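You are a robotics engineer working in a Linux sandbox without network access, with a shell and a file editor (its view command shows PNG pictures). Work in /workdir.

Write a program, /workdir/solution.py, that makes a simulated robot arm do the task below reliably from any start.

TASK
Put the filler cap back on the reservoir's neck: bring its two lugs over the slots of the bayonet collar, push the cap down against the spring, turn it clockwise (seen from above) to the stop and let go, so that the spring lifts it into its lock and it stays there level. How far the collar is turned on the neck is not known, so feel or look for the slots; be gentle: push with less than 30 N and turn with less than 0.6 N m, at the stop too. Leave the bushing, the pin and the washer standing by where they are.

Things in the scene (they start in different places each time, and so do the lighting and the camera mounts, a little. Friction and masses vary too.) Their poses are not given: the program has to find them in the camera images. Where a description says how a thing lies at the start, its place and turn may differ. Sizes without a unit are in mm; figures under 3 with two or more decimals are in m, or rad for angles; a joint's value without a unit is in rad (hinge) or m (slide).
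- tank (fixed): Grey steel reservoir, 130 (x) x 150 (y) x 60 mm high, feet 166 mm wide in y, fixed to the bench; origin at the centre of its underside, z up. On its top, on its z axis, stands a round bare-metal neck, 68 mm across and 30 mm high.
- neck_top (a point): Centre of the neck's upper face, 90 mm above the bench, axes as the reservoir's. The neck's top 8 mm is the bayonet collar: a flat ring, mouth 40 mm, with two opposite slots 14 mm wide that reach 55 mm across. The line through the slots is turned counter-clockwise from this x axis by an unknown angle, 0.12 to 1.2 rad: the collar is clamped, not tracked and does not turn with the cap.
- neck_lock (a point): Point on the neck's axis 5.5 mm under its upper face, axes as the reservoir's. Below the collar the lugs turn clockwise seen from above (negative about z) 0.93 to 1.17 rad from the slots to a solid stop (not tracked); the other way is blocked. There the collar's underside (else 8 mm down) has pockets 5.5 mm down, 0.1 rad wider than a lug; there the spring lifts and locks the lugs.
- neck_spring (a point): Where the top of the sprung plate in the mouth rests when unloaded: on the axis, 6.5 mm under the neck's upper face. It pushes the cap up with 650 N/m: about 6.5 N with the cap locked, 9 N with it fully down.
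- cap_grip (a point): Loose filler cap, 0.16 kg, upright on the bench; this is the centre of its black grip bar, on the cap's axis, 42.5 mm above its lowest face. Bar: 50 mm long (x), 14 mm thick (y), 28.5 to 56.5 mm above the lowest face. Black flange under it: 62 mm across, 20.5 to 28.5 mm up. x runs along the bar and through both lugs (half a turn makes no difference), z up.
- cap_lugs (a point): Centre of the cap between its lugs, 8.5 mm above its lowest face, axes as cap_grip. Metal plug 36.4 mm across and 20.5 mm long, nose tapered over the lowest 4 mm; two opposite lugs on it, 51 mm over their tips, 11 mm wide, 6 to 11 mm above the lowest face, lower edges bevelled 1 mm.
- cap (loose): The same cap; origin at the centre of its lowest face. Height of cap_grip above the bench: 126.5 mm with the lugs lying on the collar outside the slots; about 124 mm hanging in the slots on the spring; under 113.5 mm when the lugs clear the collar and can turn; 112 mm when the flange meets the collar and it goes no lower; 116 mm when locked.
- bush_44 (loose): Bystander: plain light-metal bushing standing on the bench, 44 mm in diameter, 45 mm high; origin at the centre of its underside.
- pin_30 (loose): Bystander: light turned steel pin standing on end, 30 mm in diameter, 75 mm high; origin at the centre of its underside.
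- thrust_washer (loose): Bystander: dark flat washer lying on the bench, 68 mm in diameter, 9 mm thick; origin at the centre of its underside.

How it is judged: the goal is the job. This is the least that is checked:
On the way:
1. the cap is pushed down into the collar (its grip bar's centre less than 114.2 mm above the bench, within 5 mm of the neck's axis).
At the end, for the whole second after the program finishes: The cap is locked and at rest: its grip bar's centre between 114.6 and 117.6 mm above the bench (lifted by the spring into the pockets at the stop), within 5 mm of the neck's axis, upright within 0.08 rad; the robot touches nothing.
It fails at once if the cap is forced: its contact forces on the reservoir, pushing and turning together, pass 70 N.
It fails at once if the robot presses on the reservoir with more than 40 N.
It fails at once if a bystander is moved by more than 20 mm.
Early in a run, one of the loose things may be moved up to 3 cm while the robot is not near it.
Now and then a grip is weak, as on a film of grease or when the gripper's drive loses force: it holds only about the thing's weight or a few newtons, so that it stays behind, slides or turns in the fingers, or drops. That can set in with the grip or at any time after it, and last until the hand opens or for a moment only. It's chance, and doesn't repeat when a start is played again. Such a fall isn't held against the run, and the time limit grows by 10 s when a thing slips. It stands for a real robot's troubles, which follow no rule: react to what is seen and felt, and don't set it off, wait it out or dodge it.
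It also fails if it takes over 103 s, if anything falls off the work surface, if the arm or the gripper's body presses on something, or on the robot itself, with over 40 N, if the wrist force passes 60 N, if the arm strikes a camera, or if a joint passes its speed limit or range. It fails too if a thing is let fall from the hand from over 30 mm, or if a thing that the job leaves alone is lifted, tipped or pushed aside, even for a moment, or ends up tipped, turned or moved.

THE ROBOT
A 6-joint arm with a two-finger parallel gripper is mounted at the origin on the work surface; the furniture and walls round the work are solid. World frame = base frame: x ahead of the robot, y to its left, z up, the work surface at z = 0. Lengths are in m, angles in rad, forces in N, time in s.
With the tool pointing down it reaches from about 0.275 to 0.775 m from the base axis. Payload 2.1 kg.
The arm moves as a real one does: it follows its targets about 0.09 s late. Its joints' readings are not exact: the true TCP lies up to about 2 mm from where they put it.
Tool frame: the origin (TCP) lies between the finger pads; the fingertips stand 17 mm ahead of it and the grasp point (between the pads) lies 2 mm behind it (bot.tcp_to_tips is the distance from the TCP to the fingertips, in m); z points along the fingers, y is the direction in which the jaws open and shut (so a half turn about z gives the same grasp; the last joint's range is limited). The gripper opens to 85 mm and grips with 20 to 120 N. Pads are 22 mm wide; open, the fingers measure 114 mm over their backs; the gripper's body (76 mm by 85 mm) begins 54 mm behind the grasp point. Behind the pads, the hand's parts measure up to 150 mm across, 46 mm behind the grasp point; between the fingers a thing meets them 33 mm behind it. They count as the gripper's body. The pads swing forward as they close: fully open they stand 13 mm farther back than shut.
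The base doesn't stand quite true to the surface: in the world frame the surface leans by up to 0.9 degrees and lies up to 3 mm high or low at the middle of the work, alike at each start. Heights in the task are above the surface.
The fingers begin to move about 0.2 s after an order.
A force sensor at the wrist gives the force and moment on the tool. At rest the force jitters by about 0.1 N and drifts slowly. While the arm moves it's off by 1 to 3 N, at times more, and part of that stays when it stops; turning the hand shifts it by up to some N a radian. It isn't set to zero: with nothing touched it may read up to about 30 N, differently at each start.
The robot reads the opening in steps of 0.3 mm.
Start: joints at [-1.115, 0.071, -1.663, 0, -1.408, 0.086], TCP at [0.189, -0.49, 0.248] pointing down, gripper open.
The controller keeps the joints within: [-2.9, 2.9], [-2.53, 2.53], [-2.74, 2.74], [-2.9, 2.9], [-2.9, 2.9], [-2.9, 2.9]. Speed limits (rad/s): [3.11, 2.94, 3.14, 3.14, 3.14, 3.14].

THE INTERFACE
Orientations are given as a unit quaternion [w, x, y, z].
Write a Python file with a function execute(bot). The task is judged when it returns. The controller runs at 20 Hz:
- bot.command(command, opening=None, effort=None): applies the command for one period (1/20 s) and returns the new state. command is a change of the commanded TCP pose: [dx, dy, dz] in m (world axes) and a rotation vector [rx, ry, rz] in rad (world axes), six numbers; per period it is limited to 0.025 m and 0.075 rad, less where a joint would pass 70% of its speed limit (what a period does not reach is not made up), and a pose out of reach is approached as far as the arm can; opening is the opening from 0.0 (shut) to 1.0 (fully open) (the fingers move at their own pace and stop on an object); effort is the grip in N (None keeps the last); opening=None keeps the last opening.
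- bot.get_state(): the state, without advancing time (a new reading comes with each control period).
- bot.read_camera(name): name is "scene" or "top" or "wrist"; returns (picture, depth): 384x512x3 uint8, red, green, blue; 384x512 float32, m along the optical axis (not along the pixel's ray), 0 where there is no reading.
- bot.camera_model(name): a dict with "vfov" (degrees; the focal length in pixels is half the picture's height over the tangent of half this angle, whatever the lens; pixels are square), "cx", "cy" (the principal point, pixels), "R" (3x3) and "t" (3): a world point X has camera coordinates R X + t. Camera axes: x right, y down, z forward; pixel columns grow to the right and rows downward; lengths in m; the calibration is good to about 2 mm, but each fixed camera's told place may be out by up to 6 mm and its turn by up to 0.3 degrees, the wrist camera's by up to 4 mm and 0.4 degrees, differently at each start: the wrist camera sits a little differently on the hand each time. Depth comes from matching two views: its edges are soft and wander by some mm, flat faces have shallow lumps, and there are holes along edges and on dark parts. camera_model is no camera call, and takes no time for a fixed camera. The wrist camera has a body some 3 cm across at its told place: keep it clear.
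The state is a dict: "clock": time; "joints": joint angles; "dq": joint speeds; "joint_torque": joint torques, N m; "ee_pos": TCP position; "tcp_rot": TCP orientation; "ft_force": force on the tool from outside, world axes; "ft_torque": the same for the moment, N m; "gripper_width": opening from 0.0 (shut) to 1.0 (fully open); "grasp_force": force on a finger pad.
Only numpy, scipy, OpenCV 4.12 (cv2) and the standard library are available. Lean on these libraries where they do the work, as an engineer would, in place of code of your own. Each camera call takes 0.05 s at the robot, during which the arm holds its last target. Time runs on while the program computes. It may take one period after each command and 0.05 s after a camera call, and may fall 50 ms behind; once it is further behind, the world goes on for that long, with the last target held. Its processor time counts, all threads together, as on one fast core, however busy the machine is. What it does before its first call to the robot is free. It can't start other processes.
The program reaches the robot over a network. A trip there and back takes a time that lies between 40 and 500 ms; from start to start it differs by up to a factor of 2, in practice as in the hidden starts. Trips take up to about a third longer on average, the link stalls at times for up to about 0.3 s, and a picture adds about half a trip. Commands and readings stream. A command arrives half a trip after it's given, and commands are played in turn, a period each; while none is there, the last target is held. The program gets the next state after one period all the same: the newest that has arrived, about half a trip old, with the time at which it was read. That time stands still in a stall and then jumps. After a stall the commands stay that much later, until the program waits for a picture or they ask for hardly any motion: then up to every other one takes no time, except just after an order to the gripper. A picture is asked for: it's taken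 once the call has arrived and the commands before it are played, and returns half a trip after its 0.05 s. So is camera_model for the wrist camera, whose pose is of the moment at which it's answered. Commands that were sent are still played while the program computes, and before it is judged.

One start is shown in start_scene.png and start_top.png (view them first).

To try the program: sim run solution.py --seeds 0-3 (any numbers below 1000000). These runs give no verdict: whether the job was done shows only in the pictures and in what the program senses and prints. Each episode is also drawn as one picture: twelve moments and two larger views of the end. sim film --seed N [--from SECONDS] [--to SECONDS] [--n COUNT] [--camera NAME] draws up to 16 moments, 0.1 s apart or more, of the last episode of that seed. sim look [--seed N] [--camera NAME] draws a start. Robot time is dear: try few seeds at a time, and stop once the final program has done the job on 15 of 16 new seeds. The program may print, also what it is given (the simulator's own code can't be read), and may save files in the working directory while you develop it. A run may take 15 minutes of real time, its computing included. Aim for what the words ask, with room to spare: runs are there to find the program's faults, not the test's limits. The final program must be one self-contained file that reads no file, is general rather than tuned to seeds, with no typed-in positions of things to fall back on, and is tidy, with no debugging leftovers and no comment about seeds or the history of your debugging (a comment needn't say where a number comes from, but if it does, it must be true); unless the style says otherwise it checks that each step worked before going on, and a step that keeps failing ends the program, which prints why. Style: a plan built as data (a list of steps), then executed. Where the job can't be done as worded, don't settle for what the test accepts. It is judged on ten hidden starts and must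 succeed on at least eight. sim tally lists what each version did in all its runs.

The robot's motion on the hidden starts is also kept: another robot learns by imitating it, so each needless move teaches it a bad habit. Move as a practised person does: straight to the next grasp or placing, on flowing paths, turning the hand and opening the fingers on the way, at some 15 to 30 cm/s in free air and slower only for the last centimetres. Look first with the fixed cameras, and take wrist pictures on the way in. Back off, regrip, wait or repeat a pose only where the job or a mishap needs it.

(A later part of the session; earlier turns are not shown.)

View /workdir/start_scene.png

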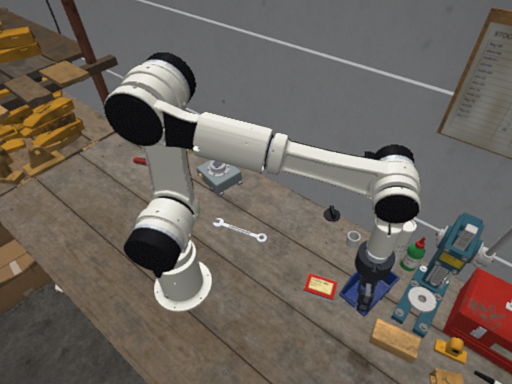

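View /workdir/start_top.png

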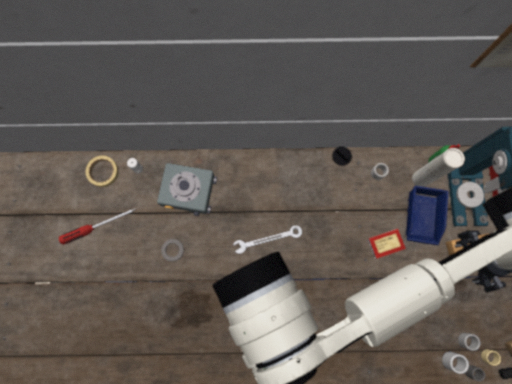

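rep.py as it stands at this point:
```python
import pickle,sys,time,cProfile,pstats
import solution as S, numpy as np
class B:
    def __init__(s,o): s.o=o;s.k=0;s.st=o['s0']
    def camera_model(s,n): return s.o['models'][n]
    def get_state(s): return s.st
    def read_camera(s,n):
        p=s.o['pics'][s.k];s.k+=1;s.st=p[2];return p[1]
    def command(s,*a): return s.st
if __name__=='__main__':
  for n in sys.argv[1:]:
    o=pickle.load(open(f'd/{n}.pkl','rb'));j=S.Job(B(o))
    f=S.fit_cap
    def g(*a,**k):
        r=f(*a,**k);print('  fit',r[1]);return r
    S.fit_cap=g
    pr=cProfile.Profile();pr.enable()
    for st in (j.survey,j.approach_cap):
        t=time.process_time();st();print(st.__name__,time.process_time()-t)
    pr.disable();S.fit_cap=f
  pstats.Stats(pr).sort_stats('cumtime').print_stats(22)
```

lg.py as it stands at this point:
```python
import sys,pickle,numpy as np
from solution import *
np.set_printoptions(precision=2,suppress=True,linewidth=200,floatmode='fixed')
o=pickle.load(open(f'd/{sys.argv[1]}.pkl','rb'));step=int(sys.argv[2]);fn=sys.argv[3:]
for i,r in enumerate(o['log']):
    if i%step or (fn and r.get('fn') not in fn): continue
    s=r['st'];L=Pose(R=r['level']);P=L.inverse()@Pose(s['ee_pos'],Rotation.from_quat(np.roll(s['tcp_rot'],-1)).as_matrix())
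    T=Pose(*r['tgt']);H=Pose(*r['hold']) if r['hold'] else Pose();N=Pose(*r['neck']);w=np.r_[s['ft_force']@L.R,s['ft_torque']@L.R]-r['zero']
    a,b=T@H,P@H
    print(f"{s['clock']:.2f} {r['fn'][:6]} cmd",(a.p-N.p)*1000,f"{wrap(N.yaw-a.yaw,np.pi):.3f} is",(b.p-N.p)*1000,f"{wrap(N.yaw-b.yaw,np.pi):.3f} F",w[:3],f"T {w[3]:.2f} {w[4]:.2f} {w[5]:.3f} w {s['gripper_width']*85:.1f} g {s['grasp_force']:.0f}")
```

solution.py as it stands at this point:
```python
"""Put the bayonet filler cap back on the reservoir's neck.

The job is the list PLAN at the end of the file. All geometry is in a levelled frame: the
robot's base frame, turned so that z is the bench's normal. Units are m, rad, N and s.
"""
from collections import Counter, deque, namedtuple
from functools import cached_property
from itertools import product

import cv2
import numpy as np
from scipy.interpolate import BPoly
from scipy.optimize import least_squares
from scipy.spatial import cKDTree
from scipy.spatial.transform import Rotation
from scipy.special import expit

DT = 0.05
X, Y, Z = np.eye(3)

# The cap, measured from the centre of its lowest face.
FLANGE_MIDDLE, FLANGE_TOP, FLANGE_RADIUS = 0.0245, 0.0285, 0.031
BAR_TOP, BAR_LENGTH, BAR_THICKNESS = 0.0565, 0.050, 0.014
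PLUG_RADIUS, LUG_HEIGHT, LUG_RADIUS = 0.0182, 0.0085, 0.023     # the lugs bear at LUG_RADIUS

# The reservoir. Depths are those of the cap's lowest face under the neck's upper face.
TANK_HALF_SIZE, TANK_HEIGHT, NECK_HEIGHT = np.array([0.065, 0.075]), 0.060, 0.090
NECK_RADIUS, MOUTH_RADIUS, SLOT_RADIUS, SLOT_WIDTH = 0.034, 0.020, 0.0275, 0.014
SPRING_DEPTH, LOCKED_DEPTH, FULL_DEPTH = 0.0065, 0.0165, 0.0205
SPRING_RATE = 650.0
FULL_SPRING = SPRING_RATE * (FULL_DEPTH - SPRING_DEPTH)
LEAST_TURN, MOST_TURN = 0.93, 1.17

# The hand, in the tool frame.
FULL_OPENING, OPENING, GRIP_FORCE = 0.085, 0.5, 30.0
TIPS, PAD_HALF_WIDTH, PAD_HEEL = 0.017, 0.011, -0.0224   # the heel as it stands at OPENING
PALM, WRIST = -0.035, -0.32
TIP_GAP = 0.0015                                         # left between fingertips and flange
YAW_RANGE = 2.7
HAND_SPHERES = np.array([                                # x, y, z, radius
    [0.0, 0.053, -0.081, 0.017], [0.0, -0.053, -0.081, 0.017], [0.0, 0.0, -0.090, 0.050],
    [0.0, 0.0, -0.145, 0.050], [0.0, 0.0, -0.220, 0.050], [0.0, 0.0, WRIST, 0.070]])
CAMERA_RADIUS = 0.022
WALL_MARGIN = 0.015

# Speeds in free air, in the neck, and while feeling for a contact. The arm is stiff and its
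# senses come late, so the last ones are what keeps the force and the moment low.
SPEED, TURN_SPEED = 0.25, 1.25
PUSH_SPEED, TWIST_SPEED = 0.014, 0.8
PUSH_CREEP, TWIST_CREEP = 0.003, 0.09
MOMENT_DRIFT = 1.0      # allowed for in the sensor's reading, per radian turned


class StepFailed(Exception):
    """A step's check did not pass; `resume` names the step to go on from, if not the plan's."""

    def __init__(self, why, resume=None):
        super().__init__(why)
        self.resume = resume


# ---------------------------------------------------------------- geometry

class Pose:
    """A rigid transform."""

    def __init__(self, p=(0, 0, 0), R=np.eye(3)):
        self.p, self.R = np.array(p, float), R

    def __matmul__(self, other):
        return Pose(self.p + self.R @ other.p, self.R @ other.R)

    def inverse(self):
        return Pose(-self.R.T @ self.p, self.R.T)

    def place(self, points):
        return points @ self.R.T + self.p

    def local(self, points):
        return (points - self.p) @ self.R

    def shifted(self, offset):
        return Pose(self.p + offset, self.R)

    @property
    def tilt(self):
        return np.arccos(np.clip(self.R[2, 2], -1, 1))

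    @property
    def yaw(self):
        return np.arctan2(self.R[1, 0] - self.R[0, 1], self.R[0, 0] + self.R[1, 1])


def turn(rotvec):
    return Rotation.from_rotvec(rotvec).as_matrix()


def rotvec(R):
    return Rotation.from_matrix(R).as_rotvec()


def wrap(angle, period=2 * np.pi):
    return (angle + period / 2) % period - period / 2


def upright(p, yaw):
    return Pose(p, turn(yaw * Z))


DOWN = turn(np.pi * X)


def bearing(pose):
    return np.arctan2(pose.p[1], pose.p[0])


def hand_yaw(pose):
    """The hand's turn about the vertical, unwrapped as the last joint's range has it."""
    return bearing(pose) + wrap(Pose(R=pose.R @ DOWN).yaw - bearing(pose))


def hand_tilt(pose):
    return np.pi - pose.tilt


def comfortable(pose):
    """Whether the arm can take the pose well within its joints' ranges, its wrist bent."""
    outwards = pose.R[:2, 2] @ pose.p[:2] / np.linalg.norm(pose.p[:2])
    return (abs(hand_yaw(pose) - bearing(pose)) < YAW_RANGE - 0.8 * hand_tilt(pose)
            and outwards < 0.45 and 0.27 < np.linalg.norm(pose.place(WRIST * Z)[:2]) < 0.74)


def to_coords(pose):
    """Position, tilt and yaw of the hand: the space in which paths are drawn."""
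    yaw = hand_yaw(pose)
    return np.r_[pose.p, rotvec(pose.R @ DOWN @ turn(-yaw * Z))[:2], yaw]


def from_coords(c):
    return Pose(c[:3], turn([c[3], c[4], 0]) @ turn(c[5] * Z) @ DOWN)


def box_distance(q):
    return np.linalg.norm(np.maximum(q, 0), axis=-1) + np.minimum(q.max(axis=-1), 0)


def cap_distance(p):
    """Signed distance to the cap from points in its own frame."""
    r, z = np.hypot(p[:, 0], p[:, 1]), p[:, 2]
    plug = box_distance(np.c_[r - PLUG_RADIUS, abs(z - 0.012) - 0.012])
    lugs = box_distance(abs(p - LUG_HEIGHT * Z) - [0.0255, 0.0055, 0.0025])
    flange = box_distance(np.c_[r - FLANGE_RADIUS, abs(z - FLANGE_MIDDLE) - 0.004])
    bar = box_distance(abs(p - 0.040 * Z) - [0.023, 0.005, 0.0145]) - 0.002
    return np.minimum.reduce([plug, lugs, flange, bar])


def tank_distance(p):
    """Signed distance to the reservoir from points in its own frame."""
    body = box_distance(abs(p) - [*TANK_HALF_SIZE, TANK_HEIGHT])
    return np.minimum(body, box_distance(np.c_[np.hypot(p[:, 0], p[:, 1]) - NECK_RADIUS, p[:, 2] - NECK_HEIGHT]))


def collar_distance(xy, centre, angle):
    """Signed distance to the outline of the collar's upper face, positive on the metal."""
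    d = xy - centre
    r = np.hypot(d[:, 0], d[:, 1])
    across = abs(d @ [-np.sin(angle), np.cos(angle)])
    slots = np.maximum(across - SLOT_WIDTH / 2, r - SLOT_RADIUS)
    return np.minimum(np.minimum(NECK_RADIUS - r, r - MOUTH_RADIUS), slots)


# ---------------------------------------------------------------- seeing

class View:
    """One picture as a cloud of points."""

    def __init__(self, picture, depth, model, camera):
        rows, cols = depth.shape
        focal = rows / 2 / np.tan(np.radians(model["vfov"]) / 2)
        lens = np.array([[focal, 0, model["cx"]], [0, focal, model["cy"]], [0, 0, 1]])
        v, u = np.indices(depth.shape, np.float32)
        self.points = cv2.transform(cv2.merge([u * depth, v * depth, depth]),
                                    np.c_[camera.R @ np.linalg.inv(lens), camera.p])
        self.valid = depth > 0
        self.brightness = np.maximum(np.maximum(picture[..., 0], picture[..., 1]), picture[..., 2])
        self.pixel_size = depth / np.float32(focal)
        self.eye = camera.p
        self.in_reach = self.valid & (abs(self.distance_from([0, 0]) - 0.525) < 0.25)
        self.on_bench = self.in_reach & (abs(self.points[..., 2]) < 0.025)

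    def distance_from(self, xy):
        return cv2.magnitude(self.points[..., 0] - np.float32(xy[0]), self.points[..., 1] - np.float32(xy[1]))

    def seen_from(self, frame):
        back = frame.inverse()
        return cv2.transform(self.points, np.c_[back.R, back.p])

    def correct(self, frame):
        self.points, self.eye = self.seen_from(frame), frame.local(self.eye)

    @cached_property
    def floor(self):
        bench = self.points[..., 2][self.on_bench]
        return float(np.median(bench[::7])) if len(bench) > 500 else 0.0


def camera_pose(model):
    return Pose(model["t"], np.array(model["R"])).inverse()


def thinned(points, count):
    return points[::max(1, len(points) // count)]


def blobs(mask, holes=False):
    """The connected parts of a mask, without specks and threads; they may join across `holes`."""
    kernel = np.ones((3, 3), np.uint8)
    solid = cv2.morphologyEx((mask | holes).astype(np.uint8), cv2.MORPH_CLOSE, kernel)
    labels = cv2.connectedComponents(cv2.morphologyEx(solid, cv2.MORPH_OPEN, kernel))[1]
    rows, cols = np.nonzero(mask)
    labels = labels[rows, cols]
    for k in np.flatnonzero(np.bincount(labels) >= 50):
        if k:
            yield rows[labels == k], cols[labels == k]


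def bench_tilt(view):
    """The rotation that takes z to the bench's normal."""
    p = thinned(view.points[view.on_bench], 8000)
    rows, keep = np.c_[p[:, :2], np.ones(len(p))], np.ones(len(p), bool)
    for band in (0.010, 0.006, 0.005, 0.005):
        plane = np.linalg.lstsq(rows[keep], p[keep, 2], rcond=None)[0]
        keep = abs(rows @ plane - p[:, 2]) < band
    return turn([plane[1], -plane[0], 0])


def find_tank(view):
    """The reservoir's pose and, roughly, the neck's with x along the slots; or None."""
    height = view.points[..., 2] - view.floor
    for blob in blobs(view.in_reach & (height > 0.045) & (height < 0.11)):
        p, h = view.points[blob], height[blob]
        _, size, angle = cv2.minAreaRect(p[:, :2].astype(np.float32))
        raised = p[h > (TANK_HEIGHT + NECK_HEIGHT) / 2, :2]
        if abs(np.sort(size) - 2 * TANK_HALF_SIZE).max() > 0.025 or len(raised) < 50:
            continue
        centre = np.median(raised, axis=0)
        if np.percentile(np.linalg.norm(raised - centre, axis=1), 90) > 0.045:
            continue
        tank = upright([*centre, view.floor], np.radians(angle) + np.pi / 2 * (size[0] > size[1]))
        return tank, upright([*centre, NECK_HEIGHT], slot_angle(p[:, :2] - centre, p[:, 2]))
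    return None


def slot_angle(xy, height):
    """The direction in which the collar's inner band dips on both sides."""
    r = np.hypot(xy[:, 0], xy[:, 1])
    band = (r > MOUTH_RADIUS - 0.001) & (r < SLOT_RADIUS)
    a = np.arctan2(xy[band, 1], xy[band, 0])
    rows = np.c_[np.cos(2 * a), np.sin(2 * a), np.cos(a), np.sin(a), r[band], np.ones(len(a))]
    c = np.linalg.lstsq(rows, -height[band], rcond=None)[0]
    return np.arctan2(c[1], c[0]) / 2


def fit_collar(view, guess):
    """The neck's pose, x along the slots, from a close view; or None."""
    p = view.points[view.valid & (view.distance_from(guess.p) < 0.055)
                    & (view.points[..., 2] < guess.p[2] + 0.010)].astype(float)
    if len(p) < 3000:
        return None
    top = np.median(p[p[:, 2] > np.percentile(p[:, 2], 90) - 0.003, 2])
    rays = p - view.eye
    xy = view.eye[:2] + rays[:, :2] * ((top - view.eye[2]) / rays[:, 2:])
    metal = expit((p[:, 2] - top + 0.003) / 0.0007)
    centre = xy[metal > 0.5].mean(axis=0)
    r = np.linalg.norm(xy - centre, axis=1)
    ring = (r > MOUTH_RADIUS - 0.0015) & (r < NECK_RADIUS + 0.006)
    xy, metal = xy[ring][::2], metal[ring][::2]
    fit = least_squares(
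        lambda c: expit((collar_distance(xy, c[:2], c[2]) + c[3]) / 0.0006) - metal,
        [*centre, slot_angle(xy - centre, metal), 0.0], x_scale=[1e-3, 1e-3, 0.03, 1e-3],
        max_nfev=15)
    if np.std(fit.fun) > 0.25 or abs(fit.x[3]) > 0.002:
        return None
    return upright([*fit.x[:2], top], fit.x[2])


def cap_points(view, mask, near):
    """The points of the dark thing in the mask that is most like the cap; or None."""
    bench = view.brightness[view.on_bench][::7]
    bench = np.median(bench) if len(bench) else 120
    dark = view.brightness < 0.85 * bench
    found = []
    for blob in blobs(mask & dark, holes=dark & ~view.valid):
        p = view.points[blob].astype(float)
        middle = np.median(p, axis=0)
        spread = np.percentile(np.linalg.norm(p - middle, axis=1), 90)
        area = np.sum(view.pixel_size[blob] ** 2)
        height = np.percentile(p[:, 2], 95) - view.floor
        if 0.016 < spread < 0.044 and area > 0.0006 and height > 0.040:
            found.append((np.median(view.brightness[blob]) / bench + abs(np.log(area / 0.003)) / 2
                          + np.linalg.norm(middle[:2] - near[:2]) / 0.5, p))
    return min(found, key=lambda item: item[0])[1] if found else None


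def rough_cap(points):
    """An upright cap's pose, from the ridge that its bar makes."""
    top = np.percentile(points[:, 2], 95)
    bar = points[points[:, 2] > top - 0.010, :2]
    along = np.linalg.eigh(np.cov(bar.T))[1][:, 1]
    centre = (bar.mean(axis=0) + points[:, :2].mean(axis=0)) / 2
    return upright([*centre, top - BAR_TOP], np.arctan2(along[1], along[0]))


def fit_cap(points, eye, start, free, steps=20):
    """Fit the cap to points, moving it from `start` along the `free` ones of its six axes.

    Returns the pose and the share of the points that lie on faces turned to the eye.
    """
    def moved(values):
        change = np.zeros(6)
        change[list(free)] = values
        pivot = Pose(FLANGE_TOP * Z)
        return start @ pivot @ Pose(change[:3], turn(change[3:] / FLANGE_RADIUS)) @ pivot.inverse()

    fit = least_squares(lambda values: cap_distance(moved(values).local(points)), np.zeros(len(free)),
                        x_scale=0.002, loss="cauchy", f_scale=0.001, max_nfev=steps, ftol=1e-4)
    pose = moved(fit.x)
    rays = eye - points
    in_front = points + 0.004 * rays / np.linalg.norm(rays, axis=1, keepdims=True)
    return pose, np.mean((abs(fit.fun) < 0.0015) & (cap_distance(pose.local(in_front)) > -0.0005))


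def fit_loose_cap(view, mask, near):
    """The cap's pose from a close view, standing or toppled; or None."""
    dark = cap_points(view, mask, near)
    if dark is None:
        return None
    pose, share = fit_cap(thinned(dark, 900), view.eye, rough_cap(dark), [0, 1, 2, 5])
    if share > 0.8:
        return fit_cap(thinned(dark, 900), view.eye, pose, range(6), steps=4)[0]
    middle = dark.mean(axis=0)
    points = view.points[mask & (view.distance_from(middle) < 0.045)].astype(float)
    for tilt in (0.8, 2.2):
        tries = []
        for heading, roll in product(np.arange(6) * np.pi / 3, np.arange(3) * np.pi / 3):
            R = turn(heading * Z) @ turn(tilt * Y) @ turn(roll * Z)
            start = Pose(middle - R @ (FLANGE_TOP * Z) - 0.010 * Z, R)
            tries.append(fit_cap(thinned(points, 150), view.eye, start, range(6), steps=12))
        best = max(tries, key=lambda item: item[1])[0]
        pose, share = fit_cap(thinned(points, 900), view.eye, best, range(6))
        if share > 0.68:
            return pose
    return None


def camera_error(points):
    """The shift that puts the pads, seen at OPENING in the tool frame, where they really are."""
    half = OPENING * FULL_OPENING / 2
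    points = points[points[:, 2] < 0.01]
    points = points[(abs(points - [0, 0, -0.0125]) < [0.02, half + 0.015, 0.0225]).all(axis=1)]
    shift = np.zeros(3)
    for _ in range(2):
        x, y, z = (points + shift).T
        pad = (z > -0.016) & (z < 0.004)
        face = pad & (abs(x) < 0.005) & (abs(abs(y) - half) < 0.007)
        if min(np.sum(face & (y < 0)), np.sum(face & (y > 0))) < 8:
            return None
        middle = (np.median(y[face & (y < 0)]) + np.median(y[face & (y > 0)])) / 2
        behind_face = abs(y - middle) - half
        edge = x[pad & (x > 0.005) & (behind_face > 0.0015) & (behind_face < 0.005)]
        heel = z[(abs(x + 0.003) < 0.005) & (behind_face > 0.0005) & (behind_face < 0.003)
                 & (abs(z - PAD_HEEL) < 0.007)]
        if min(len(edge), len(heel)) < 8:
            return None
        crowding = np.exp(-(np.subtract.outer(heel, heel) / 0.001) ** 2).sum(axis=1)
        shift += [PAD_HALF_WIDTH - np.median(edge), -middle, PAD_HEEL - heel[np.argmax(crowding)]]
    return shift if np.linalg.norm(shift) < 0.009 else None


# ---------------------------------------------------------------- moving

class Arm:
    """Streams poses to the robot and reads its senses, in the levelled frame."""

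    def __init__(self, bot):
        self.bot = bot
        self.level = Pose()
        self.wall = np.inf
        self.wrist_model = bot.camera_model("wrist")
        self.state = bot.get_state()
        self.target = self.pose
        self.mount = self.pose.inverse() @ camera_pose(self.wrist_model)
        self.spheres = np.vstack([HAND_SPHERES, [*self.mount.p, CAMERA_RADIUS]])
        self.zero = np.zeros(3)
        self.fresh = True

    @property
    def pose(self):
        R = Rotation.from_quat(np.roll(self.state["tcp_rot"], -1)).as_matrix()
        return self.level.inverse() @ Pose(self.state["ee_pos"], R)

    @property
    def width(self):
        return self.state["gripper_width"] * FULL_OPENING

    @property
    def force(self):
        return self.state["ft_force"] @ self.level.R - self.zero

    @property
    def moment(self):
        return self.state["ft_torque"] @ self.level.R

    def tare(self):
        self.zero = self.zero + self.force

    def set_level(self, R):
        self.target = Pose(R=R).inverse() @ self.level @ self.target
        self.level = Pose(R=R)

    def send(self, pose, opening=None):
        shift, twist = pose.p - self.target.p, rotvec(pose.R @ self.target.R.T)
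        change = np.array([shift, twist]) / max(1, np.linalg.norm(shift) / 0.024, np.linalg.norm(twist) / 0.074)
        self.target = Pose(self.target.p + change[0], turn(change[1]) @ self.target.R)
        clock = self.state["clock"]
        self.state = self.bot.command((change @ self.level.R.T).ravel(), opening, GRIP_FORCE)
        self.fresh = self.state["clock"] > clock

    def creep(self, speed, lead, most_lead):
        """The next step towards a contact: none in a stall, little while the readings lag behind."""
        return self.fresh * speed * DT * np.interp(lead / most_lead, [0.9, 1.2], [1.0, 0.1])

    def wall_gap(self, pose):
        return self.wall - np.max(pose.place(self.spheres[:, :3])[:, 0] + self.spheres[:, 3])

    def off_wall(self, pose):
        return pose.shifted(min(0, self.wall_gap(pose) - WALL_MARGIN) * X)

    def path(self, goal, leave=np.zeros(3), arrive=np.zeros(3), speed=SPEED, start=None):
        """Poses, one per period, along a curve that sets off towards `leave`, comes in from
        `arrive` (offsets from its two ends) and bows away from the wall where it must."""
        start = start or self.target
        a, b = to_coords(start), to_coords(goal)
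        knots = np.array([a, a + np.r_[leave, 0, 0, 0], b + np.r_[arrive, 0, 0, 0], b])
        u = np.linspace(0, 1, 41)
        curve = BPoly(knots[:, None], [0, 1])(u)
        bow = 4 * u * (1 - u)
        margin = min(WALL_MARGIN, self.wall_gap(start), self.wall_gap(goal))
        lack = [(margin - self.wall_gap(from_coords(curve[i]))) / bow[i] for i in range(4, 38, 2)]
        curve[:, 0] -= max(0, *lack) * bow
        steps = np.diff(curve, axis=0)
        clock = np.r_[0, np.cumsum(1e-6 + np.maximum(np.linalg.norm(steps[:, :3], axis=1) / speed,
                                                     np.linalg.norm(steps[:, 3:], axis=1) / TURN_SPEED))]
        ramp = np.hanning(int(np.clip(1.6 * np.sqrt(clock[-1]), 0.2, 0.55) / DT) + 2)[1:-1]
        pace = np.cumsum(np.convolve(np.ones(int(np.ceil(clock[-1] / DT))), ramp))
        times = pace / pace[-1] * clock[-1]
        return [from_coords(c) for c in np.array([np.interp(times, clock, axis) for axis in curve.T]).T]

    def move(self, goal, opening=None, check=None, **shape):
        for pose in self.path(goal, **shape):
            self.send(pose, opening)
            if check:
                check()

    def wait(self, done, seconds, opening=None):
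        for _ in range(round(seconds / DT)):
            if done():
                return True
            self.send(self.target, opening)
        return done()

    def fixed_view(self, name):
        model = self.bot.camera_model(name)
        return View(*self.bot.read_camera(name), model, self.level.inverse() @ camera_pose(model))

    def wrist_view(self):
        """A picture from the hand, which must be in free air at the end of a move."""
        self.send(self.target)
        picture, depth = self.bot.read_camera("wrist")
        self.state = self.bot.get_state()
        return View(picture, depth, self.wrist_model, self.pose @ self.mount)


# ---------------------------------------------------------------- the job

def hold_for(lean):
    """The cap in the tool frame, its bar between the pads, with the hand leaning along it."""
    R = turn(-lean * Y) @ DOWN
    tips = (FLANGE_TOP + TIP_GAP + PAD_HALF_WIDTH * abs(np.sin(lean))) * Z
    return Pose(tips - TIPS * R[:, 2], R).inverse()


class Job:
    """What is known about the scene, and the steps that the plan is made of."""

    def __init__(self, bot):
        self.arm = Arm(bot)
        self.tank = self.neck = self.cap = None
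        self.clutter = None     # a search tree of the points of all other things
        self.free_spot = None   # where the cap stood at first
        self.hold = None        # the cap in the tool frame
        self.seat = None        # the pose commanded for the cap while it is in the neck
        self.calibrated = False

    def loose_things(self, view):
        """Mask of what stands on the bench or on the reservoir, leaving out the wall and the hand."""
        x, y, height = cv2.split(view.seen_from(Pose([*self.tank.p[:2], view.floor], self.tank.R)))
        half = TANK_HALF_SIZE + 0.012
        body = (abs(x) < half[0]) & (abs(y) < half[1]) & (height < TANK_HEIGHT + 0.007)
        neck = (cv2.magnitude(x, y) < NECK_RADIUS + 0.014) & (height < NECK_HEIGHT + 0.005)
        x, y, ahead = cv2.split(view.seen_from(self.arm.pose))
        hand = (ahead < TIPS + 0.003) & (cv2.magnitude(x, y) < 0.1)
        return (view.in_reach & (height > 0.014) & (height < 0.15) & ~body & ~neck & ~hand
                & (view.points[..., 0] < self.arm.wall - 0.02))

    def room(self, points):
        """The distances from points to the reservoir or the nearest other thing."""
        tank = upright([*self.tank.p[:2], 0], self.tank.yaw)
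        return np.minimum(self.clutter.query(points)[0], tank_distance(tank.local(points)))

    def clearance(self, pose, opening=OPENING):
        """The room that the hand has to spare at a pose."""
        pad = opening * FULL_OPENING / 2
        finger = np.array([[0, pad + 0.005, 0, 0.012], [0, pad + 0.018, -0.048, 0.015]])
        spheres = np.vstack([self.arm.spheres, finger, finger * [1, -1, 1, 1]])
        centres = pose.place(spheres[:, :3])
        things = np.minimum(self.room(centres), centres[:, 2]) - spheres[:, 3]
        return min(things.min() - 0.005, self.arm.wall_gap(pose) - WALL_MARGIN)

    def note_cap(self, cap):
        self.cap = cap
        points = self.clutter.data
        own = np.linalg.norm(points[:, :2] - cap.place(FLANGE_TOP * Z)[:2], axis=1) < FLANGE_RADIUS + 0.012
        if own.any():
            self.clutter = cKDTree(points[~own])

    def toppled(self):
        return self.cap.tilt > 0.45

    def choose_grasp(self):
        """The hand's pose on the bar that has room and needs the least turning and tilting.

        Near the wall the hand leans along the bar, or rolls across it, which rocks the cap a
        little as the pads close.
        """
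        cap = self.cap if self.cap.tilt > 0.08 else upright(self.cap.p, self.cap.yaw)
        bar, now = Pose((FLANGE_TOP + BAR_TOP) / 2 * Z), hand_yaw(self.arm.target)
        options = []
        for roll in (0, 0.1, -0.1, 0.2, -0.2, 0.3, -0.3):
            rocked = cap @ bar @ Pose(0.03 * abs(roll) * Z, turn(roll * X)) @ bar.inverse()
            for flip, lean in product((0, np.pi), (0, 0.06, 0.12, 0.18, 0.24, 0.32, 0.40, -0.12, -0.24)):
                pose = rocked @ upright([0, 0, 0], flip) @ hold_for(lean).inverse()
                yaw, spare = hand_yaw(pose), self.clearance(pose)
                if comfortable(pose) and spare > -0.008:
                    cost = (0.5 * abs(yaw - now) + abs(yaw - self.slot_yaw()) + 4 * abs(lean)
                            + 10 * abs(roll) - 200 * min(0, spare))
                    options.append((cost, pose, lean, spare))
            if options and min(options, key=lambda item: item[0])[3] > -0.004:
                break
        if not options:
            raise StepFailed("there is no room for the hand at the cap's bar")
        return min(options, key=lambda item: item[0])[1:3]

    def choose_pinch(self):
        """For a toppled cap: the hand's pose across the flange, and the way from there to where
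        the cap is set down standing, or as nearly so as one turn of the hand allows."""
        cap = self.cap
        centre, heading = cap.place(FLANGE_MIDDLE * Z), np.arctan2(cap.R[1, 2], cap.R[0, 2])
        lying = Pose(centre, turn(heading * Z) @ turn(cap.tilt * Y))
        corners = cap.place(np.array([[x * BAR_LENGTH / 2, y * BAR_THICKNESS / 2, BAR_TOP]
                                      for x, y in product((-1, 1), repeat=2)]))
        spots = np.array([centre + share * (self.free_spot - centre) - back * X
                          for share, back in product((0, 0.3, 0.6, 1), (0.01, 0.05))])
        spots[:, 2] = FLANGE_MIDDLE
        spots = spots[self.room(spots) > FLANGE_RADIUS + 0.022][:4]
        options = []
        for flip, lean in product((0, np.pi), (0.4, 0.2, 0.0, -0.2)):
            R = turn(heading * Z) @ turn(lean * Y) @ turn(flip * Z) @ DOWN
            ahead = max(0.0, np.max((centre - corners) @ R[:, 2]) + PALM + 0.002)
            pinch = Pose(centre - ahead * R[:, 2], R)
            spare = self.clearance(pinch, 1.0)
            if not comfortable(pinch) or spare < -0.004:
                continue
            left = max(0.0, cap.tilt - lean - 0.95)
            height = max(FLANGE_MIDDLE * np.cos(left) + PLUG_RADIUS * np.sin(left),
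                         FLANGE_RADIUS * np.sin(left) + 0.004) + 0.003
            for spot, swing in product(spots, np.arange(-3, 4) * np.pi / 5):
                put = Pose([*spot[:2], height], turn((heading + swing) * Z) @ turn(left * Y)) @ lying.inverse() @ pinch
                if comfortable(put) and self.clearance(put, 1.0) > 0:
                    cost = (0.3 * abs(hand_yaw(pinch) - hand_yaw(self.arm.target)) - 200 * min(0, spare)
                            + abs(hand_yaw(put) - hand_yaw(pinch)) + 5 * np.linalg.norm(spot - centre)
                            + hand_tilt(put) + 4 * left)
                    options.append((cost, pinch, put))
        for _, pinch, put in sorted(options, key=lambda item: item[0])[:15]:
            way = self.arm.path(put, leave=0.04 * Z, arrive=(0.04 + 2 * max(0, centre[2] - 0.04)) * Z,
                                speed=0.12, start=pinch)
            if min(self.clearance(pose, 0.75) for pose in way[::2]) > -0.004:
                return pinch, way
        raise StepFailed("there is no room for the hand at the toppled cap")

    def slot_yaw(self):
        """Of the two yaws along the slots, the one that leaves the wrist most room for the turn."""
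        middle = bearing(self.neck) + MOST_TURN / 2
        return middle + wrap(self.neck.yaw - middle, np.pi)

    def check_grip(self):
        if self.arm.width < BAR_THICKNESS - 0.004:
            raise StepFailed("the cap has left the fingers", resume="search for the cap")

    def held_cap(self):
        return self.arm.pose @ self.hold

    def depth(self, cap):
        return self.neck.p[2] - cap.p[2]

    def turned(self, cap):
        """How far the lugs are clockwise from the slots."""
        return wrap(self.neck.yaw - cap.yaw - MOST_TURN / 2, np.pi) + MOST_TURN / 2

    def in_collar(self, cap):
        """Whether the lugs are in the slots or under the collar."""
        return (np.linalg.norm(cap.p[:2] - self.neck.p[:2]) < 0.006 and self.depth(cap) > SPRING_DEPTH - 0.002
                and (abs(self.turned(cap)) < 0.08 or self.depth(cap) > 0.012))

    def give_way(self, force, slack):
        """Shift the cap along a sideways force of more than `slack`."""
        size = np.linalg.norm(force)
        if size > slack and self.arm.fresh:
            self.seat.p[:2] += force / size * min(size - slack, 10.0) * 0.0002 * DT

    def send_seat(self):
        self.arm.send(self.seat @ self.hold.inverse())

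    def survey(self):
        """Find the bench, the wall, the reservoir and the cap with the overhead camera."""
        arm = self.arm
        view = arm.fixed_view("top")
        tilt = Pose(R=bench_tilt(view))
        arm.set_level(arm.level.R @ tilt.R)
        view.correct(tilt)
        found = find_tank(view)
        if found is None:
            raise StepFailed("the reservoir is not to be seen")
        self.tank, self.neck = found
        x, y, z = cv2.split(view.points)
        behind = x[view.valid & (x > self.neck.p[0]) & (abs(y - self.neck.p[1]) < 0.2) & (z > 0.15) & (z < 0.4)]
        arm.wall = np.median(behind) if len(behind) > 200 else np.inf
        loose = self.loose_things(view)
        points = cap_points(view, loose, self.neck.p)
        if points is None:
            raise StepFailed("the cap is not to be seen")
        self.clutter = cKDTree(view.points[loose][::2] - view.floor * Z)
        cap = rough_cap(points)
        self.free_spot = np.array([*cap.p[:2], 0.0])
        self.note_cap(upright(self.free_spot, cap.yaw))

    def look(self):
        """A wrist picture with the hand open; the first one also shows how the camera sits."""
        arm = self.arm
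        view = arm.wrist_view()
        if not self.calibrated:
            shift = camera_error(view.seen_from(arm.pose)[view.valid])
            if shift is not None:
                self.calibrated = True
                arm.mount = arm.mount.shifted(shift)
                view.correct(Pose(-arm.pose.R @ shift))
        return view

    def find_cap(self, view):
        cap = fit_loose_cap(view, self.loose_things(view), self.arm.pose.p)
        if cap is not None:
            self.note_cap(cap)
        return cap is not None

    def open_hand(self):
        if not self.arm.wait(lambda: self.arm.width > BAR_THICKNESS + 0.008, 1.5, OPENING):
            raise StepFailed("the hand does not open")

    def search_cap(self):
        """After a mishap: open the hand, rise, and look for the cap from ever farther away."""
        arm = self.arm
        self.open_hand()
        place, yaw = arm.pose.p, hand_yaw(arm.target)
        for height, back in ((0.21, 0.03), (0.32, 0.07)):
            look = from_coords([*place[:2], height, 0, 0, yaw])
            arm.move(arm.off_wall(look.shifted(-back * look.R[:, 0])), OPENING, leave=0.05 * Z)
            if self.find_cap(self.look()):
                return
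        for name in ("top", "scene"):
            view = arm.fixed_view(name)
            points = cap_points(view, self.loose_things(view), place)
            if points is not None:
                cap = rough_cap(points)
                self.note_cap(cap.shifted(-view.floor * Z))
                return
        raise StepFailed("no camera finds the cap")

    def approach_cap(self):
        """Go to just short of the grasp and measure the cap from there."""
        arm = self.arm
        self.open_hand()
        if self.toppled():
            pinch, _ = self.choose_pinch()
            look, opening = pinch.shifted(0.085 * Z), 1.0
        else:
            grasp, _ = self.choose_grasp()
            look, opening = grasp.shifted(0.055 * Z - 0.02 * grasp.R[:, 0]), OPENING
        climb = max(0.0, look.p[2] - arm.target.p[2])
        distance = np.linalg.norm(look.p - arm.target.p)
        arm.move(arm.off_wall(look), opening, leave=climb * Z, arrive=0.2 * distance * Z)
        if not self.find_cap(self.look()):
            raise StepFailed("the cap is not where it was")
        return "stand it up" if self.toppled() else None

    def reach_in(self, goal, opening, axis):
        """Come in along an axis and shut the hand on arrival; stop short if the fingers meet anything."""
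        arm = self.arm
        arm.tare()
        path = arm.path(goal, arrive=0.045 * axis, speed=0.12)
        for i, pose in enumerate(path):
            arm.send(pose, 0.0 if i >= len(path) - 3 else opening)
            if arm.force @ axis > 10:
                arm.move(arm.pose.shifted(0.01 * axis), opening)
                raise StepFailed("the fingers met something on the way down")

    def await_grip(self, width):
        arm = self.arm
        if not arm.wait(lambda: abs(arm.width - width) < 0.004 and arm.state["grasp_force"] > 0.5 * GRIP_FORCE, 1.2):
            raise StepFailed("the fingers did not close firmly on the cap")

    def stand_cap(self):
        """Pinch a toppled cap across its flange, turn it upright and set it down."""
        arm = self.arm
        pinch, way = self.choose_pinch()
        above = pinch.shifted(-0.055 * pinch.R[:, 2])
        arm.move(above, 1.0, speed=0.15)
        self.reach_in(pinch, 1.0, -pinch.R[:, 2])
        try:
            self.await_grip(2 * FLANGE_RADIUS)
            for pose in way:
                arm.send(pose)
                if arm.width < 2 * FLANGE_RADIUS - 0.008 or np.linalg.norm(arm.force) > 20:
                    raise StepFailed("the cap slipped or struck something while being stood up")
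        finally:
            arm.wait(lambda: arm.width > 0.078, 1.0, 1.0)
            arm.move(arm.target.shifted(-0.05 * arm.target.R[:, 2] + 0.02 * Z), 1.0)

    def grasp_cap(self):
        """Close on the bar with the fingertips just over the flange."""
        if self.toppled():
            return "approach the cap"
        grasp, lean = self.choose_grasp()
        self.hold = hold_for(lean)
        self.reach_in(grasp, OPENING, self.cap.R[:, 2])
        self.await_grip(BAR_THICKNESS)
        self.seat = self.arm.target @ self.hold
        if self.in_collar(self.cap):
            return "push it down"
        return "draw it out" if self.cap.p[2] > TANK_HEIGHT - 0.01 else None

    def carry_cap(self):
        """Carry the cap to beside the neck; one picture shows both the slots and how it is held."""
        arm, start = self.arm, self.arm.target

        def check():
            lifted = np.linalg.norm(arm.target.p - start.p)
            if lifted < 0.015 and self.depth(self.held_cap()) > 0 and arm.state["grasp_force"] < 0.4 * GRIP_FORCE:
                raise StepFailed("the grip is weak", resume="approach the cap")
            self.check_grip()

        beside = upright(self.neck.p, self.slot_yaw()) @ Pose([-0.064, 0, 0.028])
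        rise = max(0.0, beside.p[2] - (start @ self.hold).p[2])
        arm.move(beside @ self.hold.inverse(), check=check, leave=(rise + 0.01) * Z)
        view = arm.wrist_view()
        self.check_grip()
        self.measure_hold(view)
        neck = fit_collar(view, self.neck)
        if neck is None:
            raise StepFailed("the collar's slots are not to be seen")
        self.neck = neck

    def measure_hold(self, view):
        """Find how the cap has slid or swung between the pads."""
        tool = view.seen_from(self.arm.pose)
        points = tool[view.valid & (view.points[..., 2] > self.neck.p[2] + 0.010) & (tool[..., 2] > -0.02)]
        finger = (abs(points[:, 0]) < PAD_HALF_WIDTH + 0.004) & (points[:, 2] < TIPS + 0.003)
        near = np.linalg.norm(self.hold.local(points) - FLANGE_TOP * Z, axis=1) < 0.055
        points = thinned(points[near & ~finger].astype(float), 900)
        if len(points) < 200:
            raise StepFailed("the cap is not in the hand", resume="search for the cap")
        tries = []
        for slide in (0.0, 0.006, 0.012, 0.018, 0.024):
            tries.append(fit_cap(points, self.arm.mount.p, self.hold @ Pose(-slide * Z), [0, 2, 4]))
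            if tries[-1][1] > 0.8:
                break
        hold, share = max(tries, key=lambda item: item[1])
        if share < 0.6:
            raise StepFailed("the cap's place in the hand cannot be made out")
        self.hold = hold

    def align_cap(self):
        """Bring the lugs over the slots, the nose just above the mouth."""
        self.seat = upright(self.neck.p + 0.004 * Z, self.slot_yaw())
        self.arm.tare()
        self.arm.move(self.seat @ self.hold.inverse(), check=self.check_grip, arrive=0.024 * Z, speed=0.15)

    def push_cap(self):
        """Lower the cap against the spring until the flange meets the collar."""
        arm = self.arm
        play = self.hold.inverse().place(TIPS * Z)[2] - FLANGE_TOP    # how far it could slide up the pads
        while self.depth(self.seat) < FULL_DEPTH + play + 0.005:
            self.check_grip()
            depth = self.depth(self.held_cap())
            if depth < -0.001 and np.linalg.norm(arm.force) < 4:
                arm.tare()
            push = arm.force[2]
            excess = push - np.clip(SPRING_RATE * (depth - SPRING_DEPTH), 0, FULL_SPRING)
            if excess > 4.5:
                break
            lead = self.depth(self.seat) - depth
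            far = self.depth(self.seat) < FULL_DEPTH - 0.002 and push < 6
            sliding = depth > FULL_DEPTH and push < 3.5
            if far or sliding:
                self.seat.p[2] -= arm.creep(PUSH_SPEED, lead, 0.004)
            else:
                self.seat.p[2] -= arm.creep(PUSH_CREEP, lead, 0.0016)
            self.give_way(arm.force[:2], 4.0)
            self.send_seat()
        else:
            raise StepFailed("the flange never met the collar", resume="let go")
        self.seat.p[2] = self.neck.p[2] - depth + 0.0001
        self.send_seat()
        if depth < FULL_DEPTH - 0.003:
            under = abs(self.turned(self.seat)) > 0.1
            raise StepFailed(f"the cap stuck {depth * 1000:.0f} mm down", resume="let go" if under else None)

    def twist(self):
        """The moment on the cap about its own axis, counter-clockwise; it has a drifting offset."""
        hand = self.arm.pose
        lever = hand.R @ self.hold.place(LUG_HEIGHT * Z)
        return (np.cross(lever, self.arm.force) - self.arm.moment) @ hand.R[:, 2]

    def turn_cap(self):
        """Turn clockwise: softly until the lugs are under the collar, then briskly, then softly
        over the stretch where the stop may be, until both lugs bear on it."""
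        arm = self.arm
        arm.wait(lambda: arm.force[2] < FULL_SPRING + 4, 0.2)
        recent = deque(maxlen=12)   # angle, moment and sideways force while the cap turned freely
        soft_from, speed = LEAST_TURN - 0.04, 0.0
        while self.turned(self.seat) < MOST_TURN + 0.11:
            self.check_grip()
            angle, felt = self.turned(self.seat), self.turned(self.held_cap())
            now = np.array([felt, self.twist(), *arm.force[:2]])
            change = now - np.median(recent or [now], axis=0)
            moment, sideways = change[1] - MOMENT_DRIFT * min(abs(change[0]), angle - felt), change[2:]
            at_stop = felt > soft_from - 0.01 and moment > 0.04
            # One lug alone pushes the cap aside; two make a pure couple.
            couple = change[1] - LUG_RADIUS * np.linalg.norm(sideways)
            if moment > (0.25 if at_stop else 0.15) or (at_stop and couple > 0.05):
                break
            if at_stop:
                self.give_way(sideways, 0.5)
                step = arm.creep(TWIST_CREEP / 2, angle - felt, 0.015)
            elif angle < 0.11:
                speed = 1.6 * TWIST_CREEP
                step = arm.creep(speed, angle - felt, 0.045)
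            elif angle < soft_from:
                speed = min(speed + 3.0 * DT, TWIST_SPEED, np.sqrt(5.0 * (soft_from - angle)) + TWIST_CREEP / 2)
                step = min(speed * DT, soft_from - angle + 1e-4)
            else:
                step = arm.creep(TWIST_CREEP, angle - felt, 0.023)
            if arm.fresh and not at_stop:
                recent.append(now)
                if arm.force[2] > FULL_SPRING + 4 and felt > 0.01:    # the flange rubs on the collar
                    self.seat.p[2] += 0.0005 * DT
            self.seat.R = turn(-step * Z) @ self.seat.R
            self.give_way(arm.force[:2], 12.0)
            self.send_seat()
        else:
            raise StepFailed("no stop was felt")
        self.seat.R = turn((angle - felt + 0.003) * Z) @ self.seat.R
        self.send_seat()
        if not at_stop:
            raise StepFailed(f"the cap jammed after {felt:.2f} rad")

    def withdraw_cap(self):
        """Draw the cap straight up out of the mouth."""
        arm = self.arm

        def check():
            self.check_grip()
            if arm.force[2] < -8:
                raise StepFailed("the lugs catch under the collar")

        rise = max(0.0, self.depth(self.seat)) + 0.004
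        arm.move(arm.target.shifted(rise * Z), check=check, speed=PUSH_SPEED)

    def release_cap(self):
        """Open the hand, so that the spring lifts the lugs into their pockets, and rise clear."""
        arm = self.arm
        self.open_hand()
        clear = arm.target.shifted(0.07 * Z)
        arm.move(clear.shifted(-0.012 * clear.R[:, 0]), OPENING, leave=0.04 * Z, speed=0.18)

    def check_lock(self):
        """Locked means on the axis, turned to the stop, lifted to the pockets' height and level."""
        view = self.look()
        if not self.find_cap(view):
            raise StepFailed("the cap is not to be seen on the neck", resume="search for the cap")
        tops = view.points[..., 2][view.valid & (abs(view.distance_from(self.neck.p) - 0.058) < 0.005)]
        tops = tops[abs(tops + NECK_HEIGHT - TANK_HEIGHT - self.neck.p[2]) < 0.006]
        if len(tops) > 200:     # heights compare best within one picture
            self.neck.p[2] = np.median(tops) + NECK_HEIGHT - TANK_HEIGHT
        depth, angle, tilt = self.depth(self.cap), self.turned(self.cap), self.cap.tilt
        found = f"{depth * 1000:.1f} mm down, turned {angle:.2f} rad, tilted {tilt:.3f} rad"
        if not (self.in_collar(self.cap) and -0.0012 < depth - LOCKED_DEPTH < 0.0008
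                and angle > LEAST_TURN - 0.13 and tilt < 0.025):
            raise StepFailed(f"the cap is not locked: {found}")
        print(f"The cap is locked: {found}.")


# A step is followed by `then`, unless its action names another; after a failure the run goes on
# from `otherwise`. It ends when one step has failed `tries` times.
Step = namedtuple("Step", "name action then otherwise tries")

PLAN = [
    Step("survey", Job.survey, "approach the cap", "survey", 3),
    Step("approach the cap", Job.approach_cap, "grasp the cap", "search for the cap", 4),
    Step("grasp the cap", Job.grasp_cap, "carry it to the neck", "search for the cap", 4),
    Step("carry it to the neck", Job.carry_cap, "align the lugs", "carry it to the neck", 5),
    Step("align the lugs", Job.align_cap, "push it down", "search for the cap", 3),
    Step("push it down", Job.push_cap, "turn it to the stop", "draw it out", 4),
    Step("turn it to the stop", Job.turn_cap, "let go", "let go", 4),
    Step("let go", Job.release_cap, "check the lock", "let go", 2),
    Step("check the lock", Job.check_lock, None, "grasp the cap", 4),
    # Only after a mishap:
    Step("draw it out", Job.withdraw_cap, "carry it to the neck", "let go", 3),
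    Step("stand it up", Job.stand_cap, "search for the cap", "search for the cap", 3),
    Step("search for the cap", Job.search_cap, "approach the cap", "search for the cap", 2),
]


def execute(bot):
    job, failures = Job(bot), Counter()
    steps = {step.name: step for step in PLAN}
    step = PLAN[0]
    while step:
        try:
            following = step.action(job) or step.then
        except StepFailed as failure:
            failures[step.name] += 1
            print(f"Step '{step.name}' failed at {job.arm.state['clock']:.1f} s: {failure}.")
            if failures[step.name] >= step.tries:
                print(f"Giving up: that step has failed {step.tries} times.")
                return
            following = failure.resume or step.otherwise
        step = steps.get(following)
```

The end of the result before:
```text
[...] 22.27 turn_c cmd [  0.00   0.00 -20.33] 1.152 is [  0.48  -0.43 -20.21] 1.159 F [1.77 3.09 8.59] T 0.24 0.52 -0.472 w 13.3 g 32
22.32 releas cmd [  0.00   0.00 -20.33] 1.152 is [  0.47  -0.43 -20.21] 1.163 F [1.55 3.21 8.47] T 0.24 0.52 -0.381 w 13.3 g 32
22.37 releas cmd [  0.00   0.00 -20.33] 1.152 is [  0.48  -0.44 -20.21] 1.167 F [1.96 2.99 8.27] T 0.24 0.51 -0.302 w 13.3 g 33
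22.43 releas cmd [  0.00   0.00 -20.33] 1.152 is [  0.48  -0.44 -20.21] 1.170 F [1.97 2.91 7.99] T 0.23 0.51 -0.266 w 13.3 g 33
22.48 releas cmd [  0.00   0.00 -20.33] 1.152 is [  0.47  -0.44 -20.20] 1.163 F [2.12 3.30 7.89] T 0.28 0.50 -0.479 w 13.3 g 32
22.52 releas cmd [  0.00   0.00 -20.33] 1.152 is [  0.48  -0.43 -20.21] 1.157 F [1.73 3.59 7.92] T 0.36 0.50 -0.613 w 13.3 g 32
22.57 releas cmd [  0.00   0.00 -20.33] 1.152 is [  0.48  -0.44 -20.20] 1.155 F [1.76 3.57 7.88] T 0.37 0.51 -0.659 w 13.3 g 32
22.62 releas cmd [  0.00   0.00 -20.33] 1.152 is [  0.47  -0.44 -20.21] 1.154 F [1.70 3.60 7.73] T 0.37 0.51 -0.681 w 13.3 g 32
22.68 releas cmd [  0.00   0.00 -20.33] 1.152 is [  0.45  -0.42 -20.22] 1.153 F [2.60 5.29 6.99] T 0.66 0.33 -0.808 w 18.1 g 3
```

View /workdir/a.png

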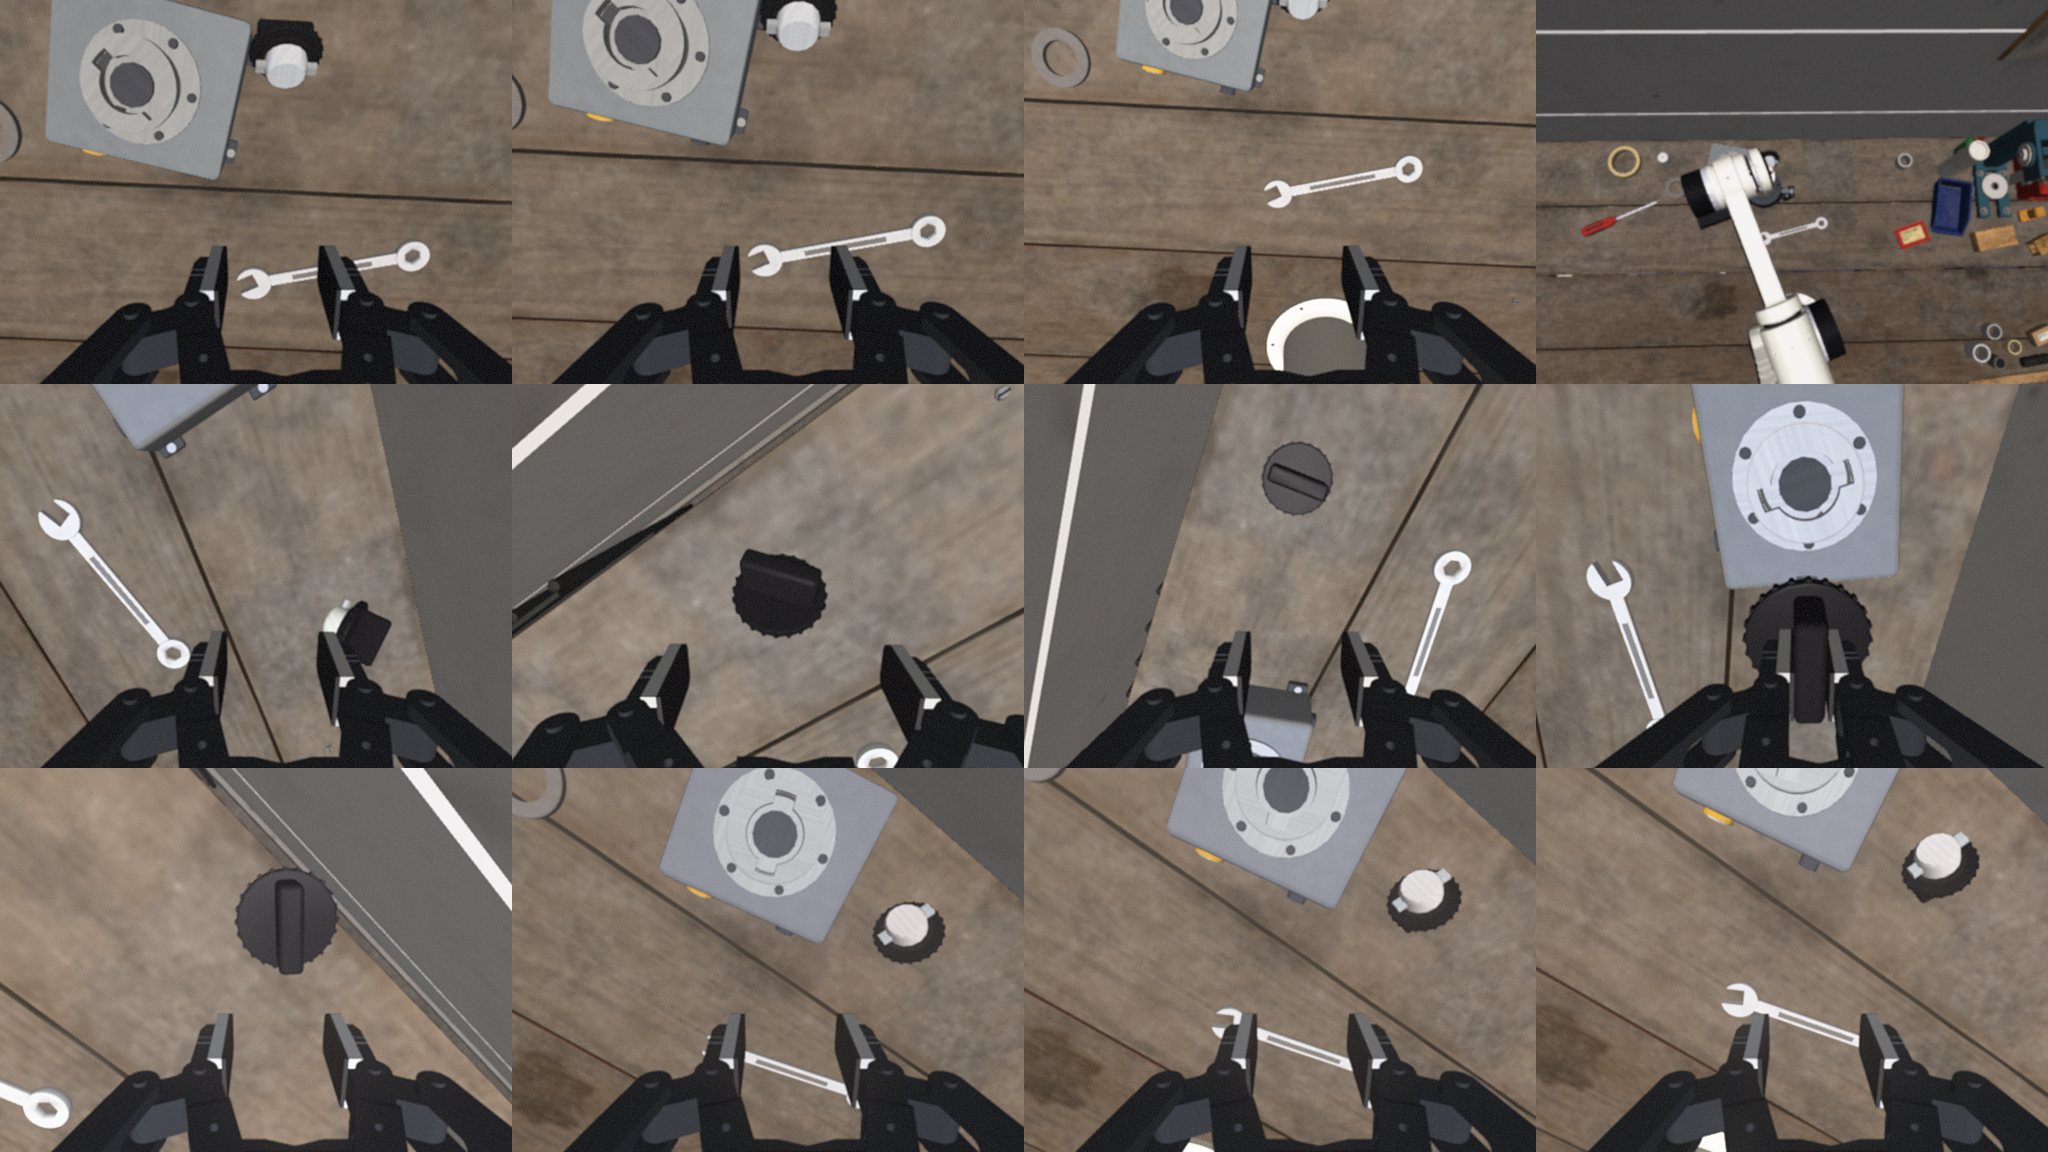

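```bash
cd /workdir; python3 - <<'E'
s=open('solution.py').read()
def rep(a,b):
    global s
    assert s.count(a)==1,a
    s=s.replace(a,b)
rep('''        self.state = self.bot.get_state()
        return View(picture, depth, self.wrist_model, self.pose @ self.mount)''','''        self.state = self.bot.get_state()
        pose = self.pose
        off = pose.inverse() @ self.target
        if np.linalg.norm(off.p) > 0.0015 or np.linalg.norm(rotvec(off.R)) > 0.008:
            self.target = pose      # the controller has cut a command short
        return View(picture, depth, self.wrist_model, pose @ self.mount)''')
rep("np.linalg.norm(steps[:, 3:], axis=1) / TURN_SPEED))]","np.linalg.norm(steps[:, 3:] * [2, 2, 1], axis=1) / TURN_SPEED))]")
rep("0.003, 0.09\n","0.003, 0.08\n")
rep("speed = 1.6 * TWIST_CREEP","speed = 1.8 * TWIST_CREEP")
rep("angle - felt, 0.023)","angle - felt, 0.021)")
rep("and moment > 0.04","and moment > 0.03")
rep('''            raise StepFailed("the cap has left the fingers", resume="search for the cap")
''','''            self.lose_cap()

    def lose_cap(self):
        """It fell somewhere on the last part of its way from where it was last seen."""
        self.cap = Pose(0.25 * self.cap.p + 0.75 * self.held_cap().p)
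        raise StepFailed("the cap has left the fingers", resume="search for the cap")
''')
rep('''            raise StepFailed("the cap is not in the hand", resume="search for the cap")''','''            self.lose_cap()''')
rep("        self.hold = hold\n","        self.hold = hold\n        self.cap = self.held_cap()\n")
rep("place, yaw = arm.pose.p, hand_yaw(arm.target)","place, yaw = self.cap.p, hand_yaw(arm.target)")
rep("((0.21, 0.03), (0.32, 0.07))","((0.21, 0.02), (0.32, 0.03))")
rep("cap_points(view, self.loose_things(view), place)","cap_points(view, self.loose_things(view) & (view.distance_from(place) < 0.35), place)")
rep("(0.4, 0.2, 0.0, -0.2)):","(0.7, 0.4, 0.2, 0.0, -0.2)):")
rep('''        finally:
''','''        finally:
            self.cap = Pose(arm.pose.p)
''')
rep('''"grasp the cap", "search for the cap", 4),''','''"grasp the cap", "search for the cap", 3),''')
open('solution.py','w').write(s)
E
cat > t13.py <<'E'
import pickle,time,sys
from solution import *
from rep import B
o=pickle.load(open(f'd/{sys.argv[1]}.pkl','rb'));j=Job(B(o));j.survey();print(j.tank.p,j.tank.yaw)
for k in range(1,4):
    ok=j.find_cap(j.look());print(k,ok,np.round(j.cap.place(FLANGE_MIDDLE*Z),4),round(j.cap.tilt,3),np.round(j.cap.R[:,2],2))
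    if ok and j.toppled():
        c=j.clearance;cm=[]
        try: p,w=j.choose_pinch();print('  ',np.round(to_coords(p),2),np.round(to_coords(w[-1]),2))
        except StepFailed as e:
            print(e);cap=j.cap;h=np.arctan2(cap.R[1,2],cap.R[0,2])
            for flip,lean in product((0,np.pi),(.7,.4,.2,0,-.2)):
                p=Pose(cap.place(FLANGE_MIDDLE*Z),turn(h*Z)@turn(lean*Y)@turn(flip*Z)@DOWN);print(round(flip),lean,comfortable(p),round(j.clearance(p,1.),4),round(j.arm.wall_gap(p),3))
E
python3 t13.py 2d08179b
```

```text
[0.48497394 0.17225128 0.00428502] 0.21905077538963147
1 True [ 0.5528 -0.1086  0.0226] 0.002 [ 0. -0.  1.]
2 True [0.4837 0.0185 0.0247] 2.261 [-0.24 -0.73 -0.64]
there is no room for the hand at the toppled cap
0 0.7 True 0.0077 0.092
0 0.4 True 0.0077 0.085
0 0.2 True 0.0077 0.081
0 0 True 0.0077 0.073
0 -0.2 True 0.0077 0.053
3 0.7 True 0.0077 0.092
3 0.4 True 0.0077 0.085
3 0.2 True 0.0077 0.081
3 0 True 0.0077 0.073
3 -0.2 True 0.0077 0.053
3 True [0.4837 0.0188 0.0246] 2.255 [-0.24 -0.74 -0.63]
there is no room for the hand at the toppled cap
0 0.7 True 0.0076 0.092
0 0.4 True 0.0076 0.085
0 0.2 True 0.0076 0.081
0 0 True 0.0076 0.073
0 -0.2 True 0.0076 0.053
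3 0.7 True 0.0076 0.092
3 0.4 True 0.0076 0.085
3 0.2 True 0.0076 0.081
3 0 True 0.0076 0.073
3 -0.2 True 0.0076 0.053
```

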